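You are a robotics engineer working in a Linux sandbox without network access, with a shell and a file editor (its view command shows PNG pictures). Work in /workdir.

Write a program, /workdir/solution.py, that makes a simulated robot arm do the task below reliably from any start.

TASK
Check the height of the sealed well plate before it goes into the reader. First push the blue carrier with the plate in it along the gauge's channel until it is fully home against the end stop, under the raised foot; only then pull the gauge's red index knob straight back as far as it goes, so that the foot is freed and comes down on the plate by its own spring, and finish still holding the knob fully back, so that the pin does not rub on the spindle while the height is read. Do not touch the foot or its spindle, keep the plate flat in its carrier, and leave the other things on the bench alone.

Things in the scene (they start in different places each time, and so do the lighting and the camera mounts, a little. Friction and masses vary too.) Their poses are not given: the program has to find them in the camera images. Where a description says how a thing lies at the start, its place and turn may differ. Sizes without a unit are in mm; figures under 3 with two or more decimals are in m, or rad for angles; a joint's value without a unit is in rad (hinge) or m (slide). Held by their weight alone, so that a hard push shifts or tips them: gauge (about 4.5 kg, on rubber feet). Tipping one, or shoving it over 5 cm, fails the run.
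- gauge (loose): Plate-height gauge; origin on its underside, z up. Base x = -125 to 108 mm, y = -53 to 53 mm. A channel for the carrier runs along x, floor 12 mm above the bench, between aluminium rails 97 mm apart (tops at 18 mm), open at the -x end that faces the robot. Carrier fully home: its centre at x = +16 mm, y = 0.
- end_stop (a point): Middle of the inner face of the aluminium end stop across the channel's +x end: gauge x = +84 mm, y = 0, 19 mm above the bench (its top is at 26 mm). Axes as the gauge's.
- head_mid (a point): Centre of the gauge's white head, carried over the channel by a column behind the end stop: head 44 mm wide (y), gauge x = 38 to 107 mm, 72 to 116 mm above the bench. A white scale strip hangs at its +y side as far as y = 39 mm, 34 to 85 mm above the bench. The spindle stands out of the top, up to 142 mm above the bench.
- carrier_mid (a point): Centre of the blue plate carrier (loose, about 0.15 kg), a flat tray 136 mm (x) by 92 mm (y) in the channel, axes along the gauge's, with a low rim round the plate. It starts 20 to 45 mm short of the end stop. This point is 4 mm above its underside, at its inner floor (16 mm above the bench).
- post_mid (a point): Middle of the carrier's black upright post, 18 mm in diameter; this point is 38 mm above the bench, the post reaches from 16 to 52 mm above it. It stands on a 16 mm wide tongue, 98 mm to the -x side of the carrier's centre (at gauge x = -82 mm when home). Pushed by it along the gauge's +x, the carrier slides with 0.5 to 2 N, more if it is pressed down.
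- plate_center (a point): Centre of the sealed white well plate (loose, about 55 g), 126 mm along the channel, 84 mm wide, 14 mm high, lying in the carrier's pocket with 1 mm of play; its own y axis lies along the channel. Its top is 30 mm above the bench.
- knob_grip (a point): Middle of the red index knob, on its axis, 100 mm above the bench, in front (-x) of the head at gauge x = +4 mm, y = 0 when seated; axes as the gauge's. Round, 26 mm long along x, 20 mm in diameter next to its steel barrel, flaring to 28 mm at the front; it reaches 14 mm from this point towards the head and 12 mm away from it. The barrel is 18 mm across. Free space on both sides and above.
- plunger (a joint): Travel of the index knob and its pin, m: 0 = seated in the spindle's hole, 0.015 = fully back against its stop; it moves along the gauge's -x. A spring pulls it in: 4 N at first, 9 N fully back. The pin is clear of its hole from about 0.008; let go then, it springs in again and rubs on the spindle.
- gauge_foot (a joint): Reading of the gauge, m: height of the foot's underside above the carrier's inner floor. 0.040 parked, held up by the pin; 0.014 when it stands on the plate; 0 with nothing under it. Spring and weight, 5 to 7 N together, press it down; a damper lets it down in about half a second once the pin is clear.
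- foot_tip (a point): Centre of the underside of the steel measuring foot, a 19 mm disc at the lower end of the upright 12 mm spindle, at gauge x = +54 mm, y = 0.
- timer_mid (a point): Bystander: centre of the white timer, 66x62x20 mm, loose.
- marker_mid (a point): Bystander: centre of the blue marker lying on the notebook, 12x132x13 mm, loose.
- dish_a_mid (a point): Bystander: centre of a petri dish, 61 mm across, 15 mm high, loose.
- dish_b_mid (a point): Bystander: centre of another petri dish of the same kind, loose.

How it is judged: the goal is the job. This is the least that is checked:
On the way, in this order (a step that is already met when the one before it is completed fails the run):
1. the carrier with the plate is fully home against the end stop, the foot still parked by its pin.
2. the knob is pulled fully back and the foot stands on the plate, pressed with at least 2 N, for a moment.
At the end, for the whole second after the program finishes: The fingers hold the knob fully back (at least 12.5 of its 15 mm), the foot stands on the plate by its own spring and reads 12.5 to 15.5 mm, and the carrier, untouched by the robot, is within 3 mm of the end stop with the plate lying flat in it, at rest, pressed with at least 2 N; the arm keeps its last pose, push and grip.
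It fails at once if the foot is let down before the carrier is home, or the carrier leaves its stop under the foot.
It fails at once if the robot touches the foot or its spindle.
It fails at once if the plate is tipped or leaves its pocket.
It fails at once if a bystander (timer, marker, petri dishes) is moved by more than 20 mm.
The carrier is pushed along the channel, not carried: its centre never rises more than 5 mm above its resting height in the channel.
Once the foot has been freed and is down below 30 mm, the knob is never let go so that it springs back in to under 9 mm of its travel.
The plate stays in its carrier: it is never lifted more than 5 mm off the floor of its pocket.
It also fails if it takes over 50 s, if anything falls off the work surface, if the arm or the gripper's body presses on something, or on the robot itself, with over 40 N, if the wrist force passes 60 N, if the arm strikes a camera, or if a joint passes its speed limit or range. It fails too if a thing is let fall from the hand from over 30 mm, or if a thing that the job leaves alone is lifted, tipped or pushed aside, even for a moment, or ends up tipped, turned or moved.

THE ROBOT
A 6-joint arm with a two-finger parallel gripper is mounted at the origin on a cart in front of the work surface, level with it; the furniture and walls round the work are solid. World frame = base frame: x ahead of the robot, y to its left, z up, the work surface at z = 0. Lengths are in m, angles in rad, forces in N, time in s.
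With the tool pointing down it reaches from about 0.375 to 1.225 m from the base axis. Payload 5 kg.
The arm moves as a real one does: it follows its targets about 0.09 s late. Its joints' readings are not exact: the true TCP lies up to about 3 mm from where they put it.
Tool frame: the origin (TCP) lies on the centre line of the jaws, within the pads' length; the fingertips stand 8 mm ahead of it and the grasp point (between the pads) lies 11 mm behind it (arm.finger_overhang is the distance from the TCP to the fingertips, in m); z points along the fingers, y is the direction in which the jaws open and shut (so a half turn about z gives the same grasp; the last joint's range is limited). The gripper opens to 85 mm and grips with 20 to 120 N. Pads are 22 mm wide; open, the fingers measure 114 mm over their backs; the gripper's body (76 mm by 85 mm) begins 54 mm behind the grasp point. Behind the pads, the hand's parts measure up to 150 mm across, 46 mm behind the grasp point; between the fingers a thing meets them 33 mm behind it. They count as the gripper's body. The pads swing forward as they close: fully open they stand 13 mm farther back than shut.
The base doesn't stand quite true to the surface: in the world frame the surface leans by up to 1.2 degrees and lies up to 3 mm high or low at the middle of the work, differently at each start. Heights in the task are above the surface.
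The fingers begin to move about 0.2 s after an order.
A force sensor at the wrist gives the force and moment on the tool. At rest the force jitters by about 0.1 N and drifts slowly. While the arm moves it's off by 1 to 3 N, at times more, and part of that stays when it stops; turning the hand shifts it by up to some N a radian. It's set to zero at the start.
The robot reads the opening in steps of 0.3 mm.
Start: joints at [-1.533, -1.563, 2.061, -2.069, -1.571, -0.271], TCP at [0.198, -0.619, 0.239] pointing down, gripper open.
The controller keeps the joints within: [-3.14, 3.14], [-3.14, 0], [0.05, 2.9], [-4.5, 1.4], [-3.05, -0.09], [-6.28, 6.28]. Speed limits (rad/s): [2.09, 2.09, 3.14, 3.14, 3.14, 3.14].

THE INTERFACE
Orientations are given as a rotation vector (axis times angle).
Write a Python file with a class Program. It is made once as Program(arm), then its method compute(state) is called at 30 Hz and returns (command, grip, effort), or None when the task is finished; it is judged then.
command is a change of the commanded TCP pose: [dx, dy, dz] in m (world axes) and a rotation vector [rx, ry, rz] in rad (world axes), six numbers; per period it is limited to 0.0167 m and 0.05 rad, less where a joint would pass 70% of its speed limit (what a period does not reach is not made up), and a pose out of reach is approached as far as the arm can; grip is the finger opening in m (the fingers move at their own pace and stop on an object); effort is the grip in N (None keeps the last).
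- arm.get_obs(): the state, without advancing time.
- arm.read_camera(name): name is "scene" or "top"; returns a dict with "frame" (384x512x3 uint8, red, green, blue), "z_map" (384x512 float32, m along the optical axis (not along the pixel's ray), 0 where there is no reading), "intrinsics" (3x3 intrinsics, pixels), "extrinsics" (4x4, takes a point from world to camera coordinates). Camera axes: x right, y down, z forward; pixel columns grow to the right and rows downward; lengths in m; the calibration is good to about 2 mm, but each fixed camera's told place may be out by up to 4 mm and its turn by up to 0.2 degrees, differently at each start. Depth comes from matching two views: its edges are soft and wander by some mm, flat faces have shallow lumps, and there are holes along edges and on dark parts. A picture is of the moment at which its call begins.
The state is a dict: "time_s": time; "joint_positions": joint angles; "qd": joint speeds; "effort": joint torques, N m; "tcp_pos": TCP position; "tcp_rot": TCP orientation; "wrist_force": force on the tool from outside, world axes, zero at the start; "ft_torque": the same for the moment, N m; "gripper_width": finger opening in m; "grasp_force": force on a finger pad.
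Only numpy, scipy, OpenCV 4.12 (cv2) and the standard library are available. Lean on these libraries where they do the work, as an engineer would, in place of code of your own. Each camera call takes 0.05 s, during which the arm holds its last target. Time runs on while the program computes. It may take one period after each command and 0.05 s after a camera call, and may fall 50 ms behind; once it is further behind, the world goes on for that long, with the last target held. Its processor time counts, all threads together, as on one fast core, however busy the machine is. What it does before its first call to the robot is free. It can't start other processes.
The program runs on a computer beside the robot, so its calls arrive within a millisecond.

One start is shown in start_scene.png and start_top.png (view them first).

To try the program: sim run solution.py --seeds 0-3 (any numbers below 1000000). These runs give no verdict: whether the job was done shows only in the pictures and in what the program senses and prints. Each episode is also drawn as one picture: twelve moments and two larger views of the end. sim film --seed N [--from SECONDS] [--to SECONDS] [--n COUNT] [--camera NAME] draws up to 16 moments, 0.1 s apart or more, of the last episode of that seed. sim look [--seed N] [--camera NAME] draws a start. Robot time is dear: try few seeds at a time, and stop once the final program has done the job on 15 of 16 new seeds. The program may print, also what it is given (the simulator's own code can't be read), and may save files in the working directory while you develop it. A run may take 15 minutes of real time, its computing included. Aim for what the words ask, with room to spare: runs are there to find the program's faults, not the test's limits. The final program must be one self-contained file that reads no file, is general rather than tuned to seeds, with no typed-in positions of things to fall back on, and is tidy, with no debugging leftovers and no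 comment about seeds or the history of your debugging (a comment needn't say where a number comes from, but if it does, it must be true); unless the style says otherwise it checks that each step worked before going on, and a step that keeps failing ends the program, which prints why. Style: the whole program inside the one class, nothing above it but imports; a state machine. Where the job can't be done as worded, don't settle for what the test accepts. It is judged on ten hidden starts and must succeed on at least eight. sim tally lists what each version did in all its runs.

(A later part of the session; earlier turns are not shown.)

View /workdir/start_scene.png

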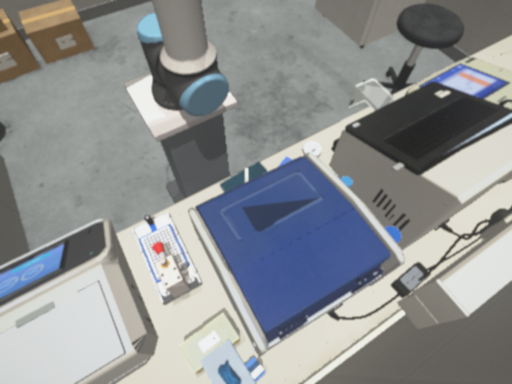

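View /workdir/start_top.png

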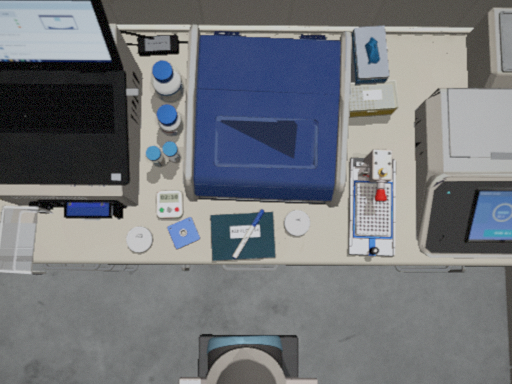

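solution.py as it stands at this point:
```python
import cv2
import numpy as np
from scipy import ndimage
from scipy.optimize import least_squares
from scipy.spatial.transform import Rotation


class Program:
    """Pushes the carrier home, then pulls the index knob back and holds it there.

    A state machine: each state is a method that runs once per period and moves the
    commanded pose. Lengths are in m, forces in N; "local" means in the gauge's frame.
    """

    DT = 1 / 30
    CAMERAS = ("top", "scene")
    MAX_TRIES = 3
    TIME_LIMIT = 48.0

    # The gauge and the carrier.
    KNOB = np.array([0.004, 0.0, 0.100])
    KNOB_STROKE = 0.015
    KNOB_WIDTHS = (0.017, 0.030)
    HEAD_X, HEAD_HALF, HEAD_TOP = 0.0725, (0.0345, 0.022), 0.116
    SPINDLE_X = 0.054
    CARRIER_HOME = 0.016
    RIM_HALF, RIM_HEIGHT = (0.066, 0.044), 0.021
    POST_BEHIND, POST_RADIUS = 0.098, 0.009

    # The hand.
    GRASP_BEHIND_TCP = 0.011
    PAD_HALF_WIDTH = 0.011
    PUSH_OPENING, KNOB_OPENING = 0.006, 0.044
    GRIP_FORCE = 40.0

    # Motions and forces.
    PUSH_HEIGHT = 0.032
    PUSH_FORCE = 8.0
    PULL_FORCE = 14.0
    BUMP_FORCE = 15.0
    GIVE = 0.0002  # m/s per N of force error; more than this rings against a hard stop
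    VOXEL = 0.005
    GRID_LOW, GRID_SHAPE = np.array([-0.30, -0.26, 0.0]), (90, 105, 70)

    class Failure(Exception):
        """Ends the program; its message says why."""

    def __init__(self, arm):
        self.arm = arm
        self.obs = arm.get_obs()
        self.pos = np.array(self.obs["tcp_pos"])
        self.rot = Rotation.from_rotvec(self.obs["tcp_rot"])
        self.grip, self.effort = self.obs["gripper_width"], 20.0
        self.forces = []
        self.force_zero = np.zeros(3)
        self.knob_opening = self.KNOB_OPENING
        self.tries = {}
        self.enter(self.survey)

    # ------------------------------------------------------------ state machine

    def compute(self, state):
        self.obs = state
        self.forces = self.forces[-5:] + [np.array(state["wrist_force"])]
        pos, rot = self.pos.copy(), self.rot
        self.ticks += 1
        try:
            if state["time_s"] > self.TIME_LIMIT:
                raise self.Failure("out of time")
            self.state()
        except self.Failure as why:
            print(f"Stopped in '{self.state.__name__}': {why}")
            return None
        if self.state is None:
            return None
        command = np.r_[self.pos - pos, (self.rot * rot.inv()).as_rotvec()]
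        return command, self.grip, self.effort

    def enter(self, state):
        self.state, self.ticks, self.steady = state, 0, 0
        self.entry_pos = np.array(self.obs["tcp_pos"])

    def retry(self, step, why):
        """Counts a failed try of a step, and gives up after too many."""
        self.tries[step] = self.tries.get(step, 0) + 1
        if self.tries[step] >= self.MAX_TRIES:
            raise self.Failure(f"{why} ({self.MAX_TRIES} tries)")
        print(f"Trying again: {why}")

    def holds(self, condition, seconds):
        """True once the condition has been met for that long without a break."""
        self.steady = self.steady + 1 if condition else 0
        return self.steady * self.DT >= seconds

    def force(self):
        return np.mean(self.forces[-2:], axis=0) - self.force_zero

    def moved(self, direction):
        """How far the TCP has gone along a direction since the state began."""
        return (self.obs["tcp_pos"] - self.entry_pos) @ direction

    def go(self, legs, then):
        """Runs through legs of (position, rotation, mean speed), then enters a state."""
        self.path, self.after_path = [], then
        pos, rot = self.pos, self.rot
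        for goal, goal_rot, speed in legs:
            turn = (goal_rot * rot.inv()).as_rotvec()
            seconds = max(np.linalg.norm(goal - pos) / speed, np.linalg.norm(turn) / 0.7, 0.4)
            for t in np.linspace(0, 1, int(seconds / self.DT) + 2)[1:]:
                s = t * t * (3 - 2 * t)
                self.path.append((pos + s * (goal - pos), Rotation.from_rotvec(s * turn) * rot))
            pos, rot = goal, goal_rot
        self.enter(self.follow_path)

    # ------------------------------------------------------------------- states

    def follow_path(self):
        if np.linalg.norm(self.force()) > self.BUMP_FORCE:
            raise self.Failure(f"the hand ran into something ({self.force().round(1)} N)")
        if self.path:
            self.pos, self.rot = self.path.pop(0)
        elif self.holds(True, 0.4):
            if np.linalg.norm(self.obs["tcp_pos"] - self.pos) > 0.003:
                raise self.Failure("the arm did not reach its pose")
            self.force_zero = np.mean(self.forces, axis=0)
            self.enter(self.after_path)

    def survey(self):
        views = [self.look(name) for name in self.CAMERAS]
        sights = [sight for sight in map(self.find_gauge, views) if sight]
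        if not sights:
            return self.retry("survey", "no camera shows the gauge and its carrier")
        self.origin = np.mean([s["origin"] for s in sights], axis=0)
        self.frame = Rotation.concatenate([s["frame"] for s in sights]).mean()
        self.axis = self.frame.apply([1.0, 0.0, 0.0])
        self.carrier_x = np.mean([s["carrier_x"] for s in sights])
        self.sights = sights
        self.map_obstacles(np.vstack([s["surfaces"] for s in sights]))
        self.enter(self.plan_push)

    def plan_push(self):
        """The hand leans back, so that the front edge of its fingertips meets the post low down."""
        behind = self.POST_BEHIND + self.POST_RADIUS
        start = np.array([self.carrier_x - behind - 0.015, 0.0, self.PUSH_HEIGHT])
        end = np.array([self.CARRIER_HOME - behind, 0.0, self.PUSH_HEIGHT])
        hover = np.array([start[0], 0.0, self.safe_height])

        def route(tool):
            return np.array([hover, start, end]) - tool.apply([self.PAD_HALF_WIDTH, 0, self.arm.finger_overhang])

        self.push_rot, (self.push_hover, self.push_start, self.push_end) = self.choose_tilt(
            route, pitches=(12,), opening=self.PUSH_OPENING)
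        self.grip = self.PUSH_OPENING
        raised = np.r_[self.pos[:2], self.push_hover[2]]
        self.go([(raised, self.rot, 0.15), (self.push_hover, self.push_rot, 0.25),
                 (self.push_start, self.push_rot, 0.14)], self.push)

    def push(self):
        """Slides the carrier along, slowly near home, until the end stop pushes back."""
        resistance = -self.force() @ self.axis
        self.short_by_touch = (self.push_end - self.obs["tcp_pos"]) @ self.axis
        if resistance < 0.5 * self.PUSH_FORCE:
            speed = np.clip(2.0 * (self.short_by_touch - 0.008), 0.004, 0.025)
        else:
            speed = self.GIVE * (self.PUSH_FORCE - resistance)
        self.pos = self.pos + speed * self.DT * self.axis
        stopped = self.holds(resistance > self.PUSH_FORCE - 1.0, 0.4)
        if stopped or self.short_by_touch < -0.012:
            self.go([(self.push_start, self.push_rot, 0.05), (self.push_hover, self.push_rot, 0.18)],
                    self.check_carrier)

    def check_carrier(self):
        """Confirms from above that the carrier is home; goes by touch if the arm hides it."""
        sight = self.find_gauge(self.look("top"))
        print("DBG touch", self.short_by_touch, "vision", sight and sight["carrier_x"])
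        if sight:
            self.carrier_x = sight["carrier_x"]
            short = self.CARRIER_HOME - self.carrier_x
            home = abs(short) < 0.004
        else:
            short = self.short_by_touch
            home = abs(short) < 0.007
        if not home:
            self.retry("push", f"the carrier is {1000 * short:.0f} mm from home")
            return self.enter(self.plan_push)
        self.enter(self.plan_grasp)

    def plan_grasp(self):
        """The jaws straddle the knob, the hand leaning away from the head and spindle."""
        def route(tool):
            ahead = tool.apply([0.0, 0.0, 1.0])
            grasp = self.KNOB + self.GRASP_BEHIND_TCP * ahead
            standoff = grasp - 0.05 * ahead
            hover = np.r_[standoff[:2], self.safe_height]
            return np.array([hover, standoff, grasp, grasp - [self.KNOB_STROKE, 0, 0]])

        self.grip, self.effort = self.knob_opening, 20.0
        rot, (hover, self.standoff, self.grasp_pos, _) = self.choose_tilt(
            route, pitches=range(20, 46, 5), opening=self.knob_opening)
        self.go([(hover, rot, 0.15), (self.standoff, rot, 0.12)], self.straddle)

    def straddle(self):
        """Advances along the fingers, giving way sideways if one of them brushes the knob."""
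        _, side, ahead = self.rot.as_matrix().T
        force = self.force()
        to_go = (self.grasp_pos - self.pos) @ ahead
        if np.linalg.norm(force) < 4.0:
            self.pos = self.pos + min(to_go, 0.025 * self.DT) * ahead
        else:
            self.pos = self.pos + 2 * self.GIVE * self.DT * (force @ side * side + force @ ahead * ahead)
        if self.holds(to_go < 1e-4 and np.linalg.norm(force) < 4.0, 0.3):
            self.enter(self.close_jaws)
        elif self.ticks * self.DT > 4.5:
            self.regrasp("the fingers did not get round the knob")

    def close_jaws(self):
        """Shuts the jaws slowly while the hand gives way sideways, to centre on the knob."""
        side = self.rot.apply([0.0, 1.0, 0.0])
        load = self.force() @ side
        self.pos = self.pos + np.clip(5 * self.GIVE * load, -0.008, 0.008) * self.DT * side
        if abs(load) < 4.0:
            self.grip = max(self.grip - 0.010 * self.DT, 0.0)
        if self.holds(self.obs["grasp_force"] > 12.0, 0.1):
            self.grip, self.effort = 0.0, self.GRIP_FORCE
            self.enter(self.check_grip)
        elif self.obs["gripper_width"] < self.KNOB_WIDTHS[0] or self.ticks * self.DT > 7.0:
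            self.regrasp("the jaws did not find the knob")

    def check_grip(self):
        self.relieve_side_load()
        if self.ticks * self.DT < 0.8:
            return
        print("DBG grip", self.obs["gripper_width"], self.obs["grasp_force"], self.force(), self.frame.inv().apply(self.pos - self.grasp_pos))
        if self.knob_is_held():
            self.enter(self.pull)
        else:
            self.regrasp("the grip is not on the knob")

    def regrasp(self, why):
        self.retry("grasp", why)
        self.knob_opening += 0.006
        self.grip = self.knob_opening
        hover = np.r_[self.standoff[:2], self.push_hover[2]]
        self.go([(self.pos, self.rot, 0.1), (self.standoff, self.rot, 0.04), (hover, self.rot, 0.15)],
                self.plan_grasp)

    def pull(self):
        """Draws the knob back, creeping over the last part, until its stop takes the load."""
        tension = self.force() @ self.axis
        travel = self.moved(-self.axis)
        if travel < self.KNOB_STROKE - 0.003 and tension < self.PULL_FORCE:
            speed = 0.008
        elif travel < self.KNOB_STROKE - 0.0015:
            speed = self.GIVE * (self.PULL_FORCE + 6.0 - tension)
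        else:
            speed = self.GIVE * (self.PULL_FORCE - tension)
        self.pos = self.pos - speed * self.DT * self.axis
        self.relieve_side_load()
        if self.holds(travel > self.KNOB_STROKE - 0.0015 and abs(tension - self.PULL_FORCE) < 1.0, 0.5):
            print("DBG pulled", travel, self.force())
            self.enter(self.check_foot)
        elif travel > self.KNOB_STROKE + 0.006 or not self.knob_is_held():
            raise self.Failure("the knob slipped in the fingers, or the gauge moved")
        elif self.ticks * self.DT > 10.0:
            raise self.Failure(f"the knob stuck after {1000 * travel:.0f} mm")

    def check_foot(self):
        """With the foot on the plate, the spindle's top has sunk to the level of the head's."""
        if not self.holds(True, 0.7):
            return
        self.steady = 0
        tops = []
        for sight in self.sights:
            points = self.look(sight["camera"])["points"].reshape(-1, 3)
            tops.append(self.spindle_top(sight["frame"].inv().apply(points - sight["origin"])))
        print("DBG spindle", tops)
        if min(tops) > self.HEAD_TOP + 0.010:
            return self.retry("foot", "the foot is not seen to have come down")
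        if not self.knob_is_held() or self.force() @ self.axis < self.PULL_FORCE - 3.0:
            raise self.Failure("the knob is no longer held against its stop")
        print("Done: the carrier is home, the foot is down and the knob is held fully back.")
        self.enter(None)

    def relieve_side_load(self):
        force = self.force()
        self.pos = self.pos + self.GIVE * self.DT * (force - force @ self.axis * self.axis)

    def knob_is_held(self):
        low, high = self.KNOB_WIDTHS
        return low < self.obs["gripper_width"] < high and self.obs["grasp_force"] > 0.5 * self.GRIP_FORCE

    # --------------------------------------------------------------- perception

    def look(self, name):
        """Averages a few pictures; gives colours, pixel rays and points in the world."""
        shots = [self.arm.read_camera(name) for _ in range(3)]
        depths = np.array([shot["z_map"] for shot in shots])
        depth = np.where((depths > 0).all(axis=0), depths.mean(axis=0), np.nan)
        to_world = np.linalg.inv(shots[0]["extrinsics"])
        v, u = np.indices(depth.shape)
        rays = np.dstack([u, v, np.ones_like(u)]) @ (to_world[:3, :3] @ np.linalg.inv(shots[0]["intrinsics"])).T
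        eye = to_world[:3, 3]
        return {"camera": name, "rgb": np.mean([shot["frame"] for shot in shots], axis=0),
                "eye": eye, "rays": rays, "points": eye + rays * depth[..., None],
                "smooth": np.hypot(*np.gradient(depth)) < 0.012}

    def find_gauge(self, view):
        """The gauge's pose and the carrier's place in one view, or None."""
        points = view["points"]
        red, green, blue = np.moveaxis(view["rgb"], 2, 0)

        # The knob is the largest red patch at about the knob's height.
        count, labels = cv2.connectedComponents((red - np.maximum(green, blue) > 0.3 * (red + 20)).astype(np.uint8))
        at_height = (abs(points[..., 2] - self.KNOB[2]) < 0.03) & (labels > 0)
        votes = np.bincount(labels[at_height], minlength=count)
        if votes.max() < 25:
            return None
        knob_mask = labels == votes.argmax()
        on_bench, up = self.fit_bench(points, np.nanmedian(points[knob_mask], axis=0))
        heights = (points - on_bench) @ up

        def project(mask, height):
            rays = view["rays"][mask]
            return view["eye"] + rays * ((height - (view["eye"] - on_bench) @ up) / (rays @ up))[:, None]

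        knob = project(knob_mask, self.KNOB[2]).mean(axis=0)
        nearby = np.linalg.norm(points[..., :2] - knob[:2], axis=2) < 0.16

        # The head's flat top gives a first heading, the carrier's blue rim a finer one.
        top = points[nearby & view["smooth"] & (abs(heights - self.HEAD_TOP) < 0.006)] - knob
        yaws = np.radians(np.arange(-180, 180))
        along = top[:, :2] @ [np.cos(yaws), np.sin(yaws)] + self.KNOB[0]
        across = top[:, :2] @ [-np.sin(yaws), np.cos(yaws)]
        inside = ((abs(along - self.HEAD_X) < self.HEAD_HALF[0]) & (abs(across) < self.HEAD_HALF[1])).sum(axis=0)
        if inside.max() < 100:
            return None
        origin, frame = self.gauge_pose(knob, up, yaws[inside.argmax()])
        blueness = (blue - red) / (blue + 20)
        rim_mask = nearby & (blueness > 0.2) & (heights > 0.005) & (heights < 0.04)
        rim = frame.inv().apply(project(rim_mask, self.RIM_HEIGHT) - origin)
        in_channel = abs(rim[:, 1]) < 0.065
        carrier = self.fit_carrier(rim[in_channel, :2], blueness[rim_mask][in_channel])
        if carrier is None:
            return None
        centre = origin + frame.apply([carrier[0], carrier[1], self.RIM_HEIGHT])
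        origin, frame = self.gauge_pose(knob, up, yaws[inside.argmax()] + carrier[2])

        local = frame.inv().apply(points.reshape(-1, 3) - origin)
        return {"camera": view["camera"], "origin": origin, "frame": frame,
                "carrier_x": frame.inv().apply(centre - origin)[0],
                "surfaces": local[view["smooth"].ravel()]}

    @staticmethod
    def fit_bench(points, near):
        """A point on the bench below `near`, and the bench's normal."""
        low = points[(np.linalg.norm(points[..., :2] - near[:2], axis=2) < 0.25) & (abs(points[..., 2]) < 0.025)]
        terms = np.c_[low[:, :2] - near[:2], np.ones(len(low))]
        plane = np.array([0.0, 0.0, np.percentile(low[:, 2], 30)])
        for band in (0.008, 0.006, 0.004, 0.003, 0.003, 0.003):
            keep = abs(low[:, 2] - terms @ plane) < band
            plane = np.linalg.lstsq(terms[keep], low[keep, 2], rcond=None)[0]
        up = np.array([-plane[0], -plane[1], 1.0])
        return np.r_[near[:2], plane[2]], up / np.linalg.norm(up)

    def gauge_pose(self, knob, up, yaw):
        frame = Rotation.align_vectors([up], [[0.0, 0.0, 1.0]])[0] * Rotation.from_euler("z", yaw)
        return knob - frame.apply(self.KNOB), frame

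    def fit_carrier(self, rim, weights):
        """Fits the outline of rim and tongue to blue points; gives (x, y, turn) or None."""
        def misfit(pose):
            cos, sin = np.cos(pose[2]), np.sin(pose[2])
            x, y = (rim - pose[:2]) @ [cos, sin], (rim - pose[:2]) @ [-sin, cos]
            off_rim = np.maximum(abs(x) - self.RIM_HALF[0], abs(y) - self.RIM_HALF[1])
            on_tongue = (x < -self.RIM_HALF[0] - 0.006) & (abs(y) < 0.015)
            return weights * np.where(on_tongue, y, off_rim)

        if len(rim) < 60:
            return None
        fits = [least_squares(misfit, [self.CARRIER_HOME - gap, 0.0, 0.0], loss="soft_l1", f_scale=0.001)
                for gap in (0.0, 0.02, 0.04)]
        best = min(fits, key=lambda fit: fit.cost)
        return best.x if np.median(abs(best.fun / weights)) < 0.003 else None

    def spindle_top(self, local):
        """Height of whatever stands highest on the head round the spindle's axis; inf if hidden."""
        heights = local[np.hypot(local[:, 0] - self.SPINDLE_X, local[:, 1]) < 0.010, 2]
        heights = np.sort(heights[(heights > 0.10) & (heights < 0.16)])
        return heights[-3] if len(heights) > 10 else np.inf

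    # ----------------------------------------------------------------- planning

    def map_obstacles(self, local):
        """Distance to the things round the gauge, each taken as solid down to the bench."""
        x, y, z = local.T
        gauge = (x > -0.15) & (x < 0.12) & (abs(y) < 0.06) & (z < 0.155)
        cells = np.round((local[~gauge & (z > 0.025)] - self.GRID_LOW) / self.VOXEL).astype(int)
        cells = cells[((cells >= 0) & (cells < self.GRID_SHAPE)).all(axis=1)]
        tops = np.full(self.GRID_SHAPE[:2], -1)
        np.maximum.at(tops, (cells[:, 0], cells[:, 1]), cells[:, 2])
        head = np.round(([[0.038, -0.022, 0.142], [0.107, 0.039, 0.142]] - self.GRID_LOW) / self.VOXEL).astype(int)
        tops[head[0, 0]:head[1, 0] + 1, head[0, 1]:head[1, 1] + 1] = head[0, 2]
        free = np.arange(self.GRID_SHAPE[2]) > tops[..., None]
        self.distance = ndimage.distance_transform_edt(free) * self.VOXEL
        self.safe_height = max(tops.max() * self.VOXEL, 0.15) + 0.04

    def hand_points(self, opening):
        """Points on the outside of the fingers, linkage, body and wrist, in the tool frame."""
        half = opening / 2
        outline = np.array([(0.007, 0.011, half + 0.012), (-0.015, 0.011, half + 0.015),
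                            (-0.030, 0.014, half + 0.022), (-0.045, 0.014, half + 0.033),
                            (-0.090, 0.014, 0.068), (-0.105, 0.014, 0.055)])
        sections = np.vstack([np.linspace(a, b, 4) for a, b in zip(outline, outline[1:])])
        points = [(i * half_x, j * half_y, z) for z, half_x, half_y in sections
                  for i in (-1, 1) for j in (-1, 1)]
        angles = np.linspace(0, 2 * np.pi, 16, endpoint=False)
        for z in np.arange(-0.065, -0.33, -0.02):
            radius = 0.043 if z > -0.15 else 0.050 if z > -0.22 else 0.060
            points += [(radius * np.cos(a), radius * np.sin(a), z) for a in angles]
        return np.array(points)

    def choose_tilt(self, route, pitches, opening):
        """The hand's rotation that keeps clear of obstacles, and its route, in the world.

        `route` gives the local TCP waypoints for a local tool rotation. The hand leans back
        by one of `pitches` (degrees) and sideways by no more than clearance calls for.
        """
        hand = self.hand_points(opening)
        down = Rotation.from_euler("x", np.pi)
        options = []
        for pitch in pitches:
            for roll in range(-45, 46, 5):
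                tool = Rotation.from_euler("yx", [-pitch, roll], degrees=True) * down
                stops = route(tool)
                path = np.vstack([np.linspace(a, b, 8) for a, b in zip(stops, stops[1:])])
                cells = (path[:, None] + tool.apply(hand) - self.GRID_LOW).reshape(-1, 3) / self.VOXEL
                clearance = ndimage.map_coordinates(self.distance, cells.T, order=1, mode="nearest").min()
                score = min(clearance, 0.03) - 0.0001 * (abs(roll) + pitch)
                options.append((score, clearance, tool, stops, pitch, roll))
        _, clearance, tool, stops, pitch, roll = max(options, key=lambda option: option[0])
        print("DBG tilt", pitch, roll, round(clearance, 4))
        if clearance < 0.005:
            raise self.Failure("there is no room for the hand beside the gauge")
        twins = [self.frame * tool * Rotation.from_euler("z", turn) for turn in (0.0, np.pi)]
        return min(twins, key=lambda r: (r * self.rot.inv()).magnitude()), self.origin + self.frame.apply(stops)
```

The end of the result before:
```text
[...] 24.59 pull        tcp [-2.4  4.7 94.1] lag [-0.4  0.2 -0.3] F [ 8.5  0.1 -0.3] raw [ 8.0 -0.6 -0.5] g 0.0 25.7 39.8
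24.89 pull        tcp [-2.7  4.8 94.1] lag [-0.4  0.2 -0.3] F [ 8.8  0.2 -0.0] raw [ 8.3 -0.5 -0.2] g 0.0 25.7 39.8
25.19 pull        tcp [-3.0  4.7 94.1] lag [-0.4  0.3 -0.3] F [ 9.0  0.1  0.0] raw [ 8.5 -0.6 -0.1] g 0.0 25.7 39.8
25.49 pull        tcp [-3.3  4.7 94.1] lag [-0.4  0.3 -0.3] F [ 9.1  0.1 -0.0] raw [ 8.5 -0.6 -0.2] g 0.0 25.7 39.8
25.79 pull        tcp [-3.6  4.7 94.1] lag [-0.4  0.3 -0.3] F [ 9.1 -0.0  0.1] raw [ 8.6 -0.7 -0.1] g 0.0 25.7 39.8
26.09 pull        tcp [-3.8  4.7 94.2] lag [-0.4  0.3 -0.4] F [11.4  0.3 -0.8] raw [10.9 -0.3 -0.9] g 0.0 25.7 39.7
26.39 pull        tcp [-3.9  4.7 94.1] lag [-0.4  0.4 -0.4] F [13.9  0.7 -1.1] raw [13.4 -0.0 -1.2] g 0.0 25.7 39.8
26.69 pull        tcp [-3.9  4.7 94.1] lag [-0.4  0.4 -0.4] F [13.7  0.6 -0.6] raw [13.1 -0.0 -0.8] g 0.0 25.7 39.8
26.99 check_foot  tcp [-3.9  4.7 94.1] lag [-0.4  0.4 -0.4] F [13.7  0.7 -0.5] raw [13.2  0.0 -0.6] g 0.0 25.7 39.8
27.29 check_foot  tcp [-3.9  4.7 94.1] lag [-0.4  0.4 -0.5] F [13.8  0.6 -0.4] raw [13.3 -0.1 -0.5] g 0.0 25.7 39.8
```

```bash
cd /workdir; python3 - <<'E'
import re
s=open('solution.py').read()
s=''.join(l for l in s.splitlines(True) if 'DBG' not in l)
s=s.replace("""        self.pos = self.pos + speed * self.DT * self.axis
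        stopped""","""        self.pos = self.pos + speed * self.DT * self.axis
        self.relieve_side_load()
        stopped""")
s=s.replace("""        if sight:
            self.carrier_x = sight["carrier_x"]
            short = self.CARRIER_HOME - self.carrier_x
            home = abs(short) < 0.004
        else:
            short = self.short_by_touch
            home = abs(short) < 0.007
        if not home:
            self.retry("push", f"the carrier is {1000 * short:.0f} mm from home")
            return self.enter(self.plan_push)
""","""        felt_home = abs(self.short_by_touch) < 0.008
        if sight:
            self.carrier_x = sight["carrier_x"]
        short = self.CARRIER_HOME - self.carrier_x if sight else self.short_by_touch
        if not (abs(short) < 0.004 if sight else felt_home):
            self.retry("push", f"the carrier is {1000 * short:.0f} mm from home")
            return self.enter(self.plan_push)
        print(f"Carrier home: off by {1000 * short:.1f} mm by {'camera' if sight else 'touch'}.")
        if felt_home:
            # Touch places the gauge along its channel better than the cameras do.
            self.origin = self.origin - self.short_by_touch * self.axis
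""")
s=s.replace("""            self.enter(self.check_foot)
""","""            print(f"Knob at its stop: {1000 * travel:.1f} mm back, pulled with {tension:.1f} N.")
            self.enter(self.check_foot)
""")
s=s.replace("min(tops) > self.HEAD_TOP + 0.010","min(tops) > (self.HEAD_TOP + self.SPINDLE_TOP) / 2")
s=s.replace("SPINDLE_X = 0.054","SPINDLE_X, SPINDLE_TOP = 0.054, 0.142")
s=s.replace('''print("Done: the carrier is home, the foot is down and the knob is held fully back.")''','''print(f"Foot down: spindle top at {1000 * min(tops):.0f} mm. Done, holding the knob fully back.")''')
s=s.replace("""        head = np.round(([[0.038, -0.022, 0.142], [0.107, 0.039, 0.142]] - self.GRID_LOW) / self.VOXEL).astype(int)
        tops[head[0, 0]:head[1, 0] + 1, head[0, 1]:head[1, 1] + 1] = head[0, 2]
""","""        low, high = np.round((self.KEEP_OUT - self.GRID_LOW) / self.VOXEL).astype(int)
        tops[low[0]:high[0] + 1, low[1]:high[1] + 1] = high[2]
""")
s=s.replace("    CARRIER_HOME = 0.016\n","    KEEP_OUT = np.array([[0.038, -0.022, 0.0], [0.107, 0.039, SPINDLE_TOP]])  # head, scale, spindle, foot\n    CARRIER_HOME = 0.016\n")
s=s.replace("options.append((score, clearance, tool, stops, pitch, roll))","options.append((score, clearance, tool, stops))").replace("_, clearance, tool, stops, pitch, roll = max","_, clearance, tool, stops = max").replace("if clearance < 0.005","if clearance < 0.003")
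s=s.replace("""    def withdraw""","XXX")
s=s.replace("        self.sights = sights\n","        self.sights = sights\n")
s=s.replace("""    # Motions and forces.
""","""    # Motions and forces.
""").replace("    VOXEL = 0.005\n","\n    # The obstacle map round the gauge.\n    VOXEL = 0.005\n")
s=s.replace("    def survey(self):\n",'    def survey(self):\n        """Finds the gauge with both cameras, whose errors partly cancel in the mean."""\n')
s=s.replace("    def follow_path(self):\n",'    def follow_path(self):\n        """Plays a free-space path, settles, and zeroes the force reading at its end."""\n')
s=s.replace("    def regrasp(self, why):\n",'    def regrasp(self, why):\n        """Lets go of the still seated knob and backs out, to come in again with wider jaws."""\n')
s=s.replace("        outline = np.array([(0.007","        # Rows: z, half size along x, half size along y.\n        outline = np.array([(0.007")
open('solution.py','w').write(s)
E
cat > inj_tail.py <<'E'

_B2=Program
class Program(_B2):
    """faults: first push stops 10 mm early, first grasp is 12 mm off sideways"""
    n=0;m=0
    def push(s):
        if s.n==0 and (s.push_end-s.obs['tcp_pos'])@s.axis<0.010:
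            s.n=1;s.short_by_touch=0.010
            return s.go([(s.push_start, s.push_rot, 0.05), (s.push_hover, s.push_rot, 0.18)],s.check_carrier)
        super().push()
    def plan_grasp(s):
        if s.m==0: s.m=1;s.origin=s.origin+s.frame.apply([0,-0.012,0])
        super().plan_grasp()
E
cat solution.py dev_tail.py inj_tail.py > inj.py; sim run inj.py --seeds 6
```

```text
seed 6: ran (36.4 s, 0.13 s of it while the program computed)
  peaks (forces smoothed over 0.04 s; joint_speed as a share of its limit): {'wrist_N': 13.4, 'joint_speed': 0.27}
  printed:
      t=0.0 survey
      t=0.5 plan_push
      t=5.0 push
      t=8.8 check_carrier
    Trying again: the carrier is 11 mm from home
      t=9.0 plan_push
      t=12.2 push
      t=19.4 check_carrier
    Carrier home: off by 1.5 mm by camera.
      t=19.6 plan_grasp
      t=22.1 straddle
      t=25.6 close_jaws
      t=28.7 check_grip
      t=29.5 pull
    Knob at its stop: 15.4 mm back, pulled with 13.4 N.
      t=34.1 check_foot
    Foot down: spindle top at 119 mm. Done, holding the knob fully back.
      log 5684_2891 end 34.8
seed 6 drawn, picture: /workdir/pics/film_10_6.png
1 run
```

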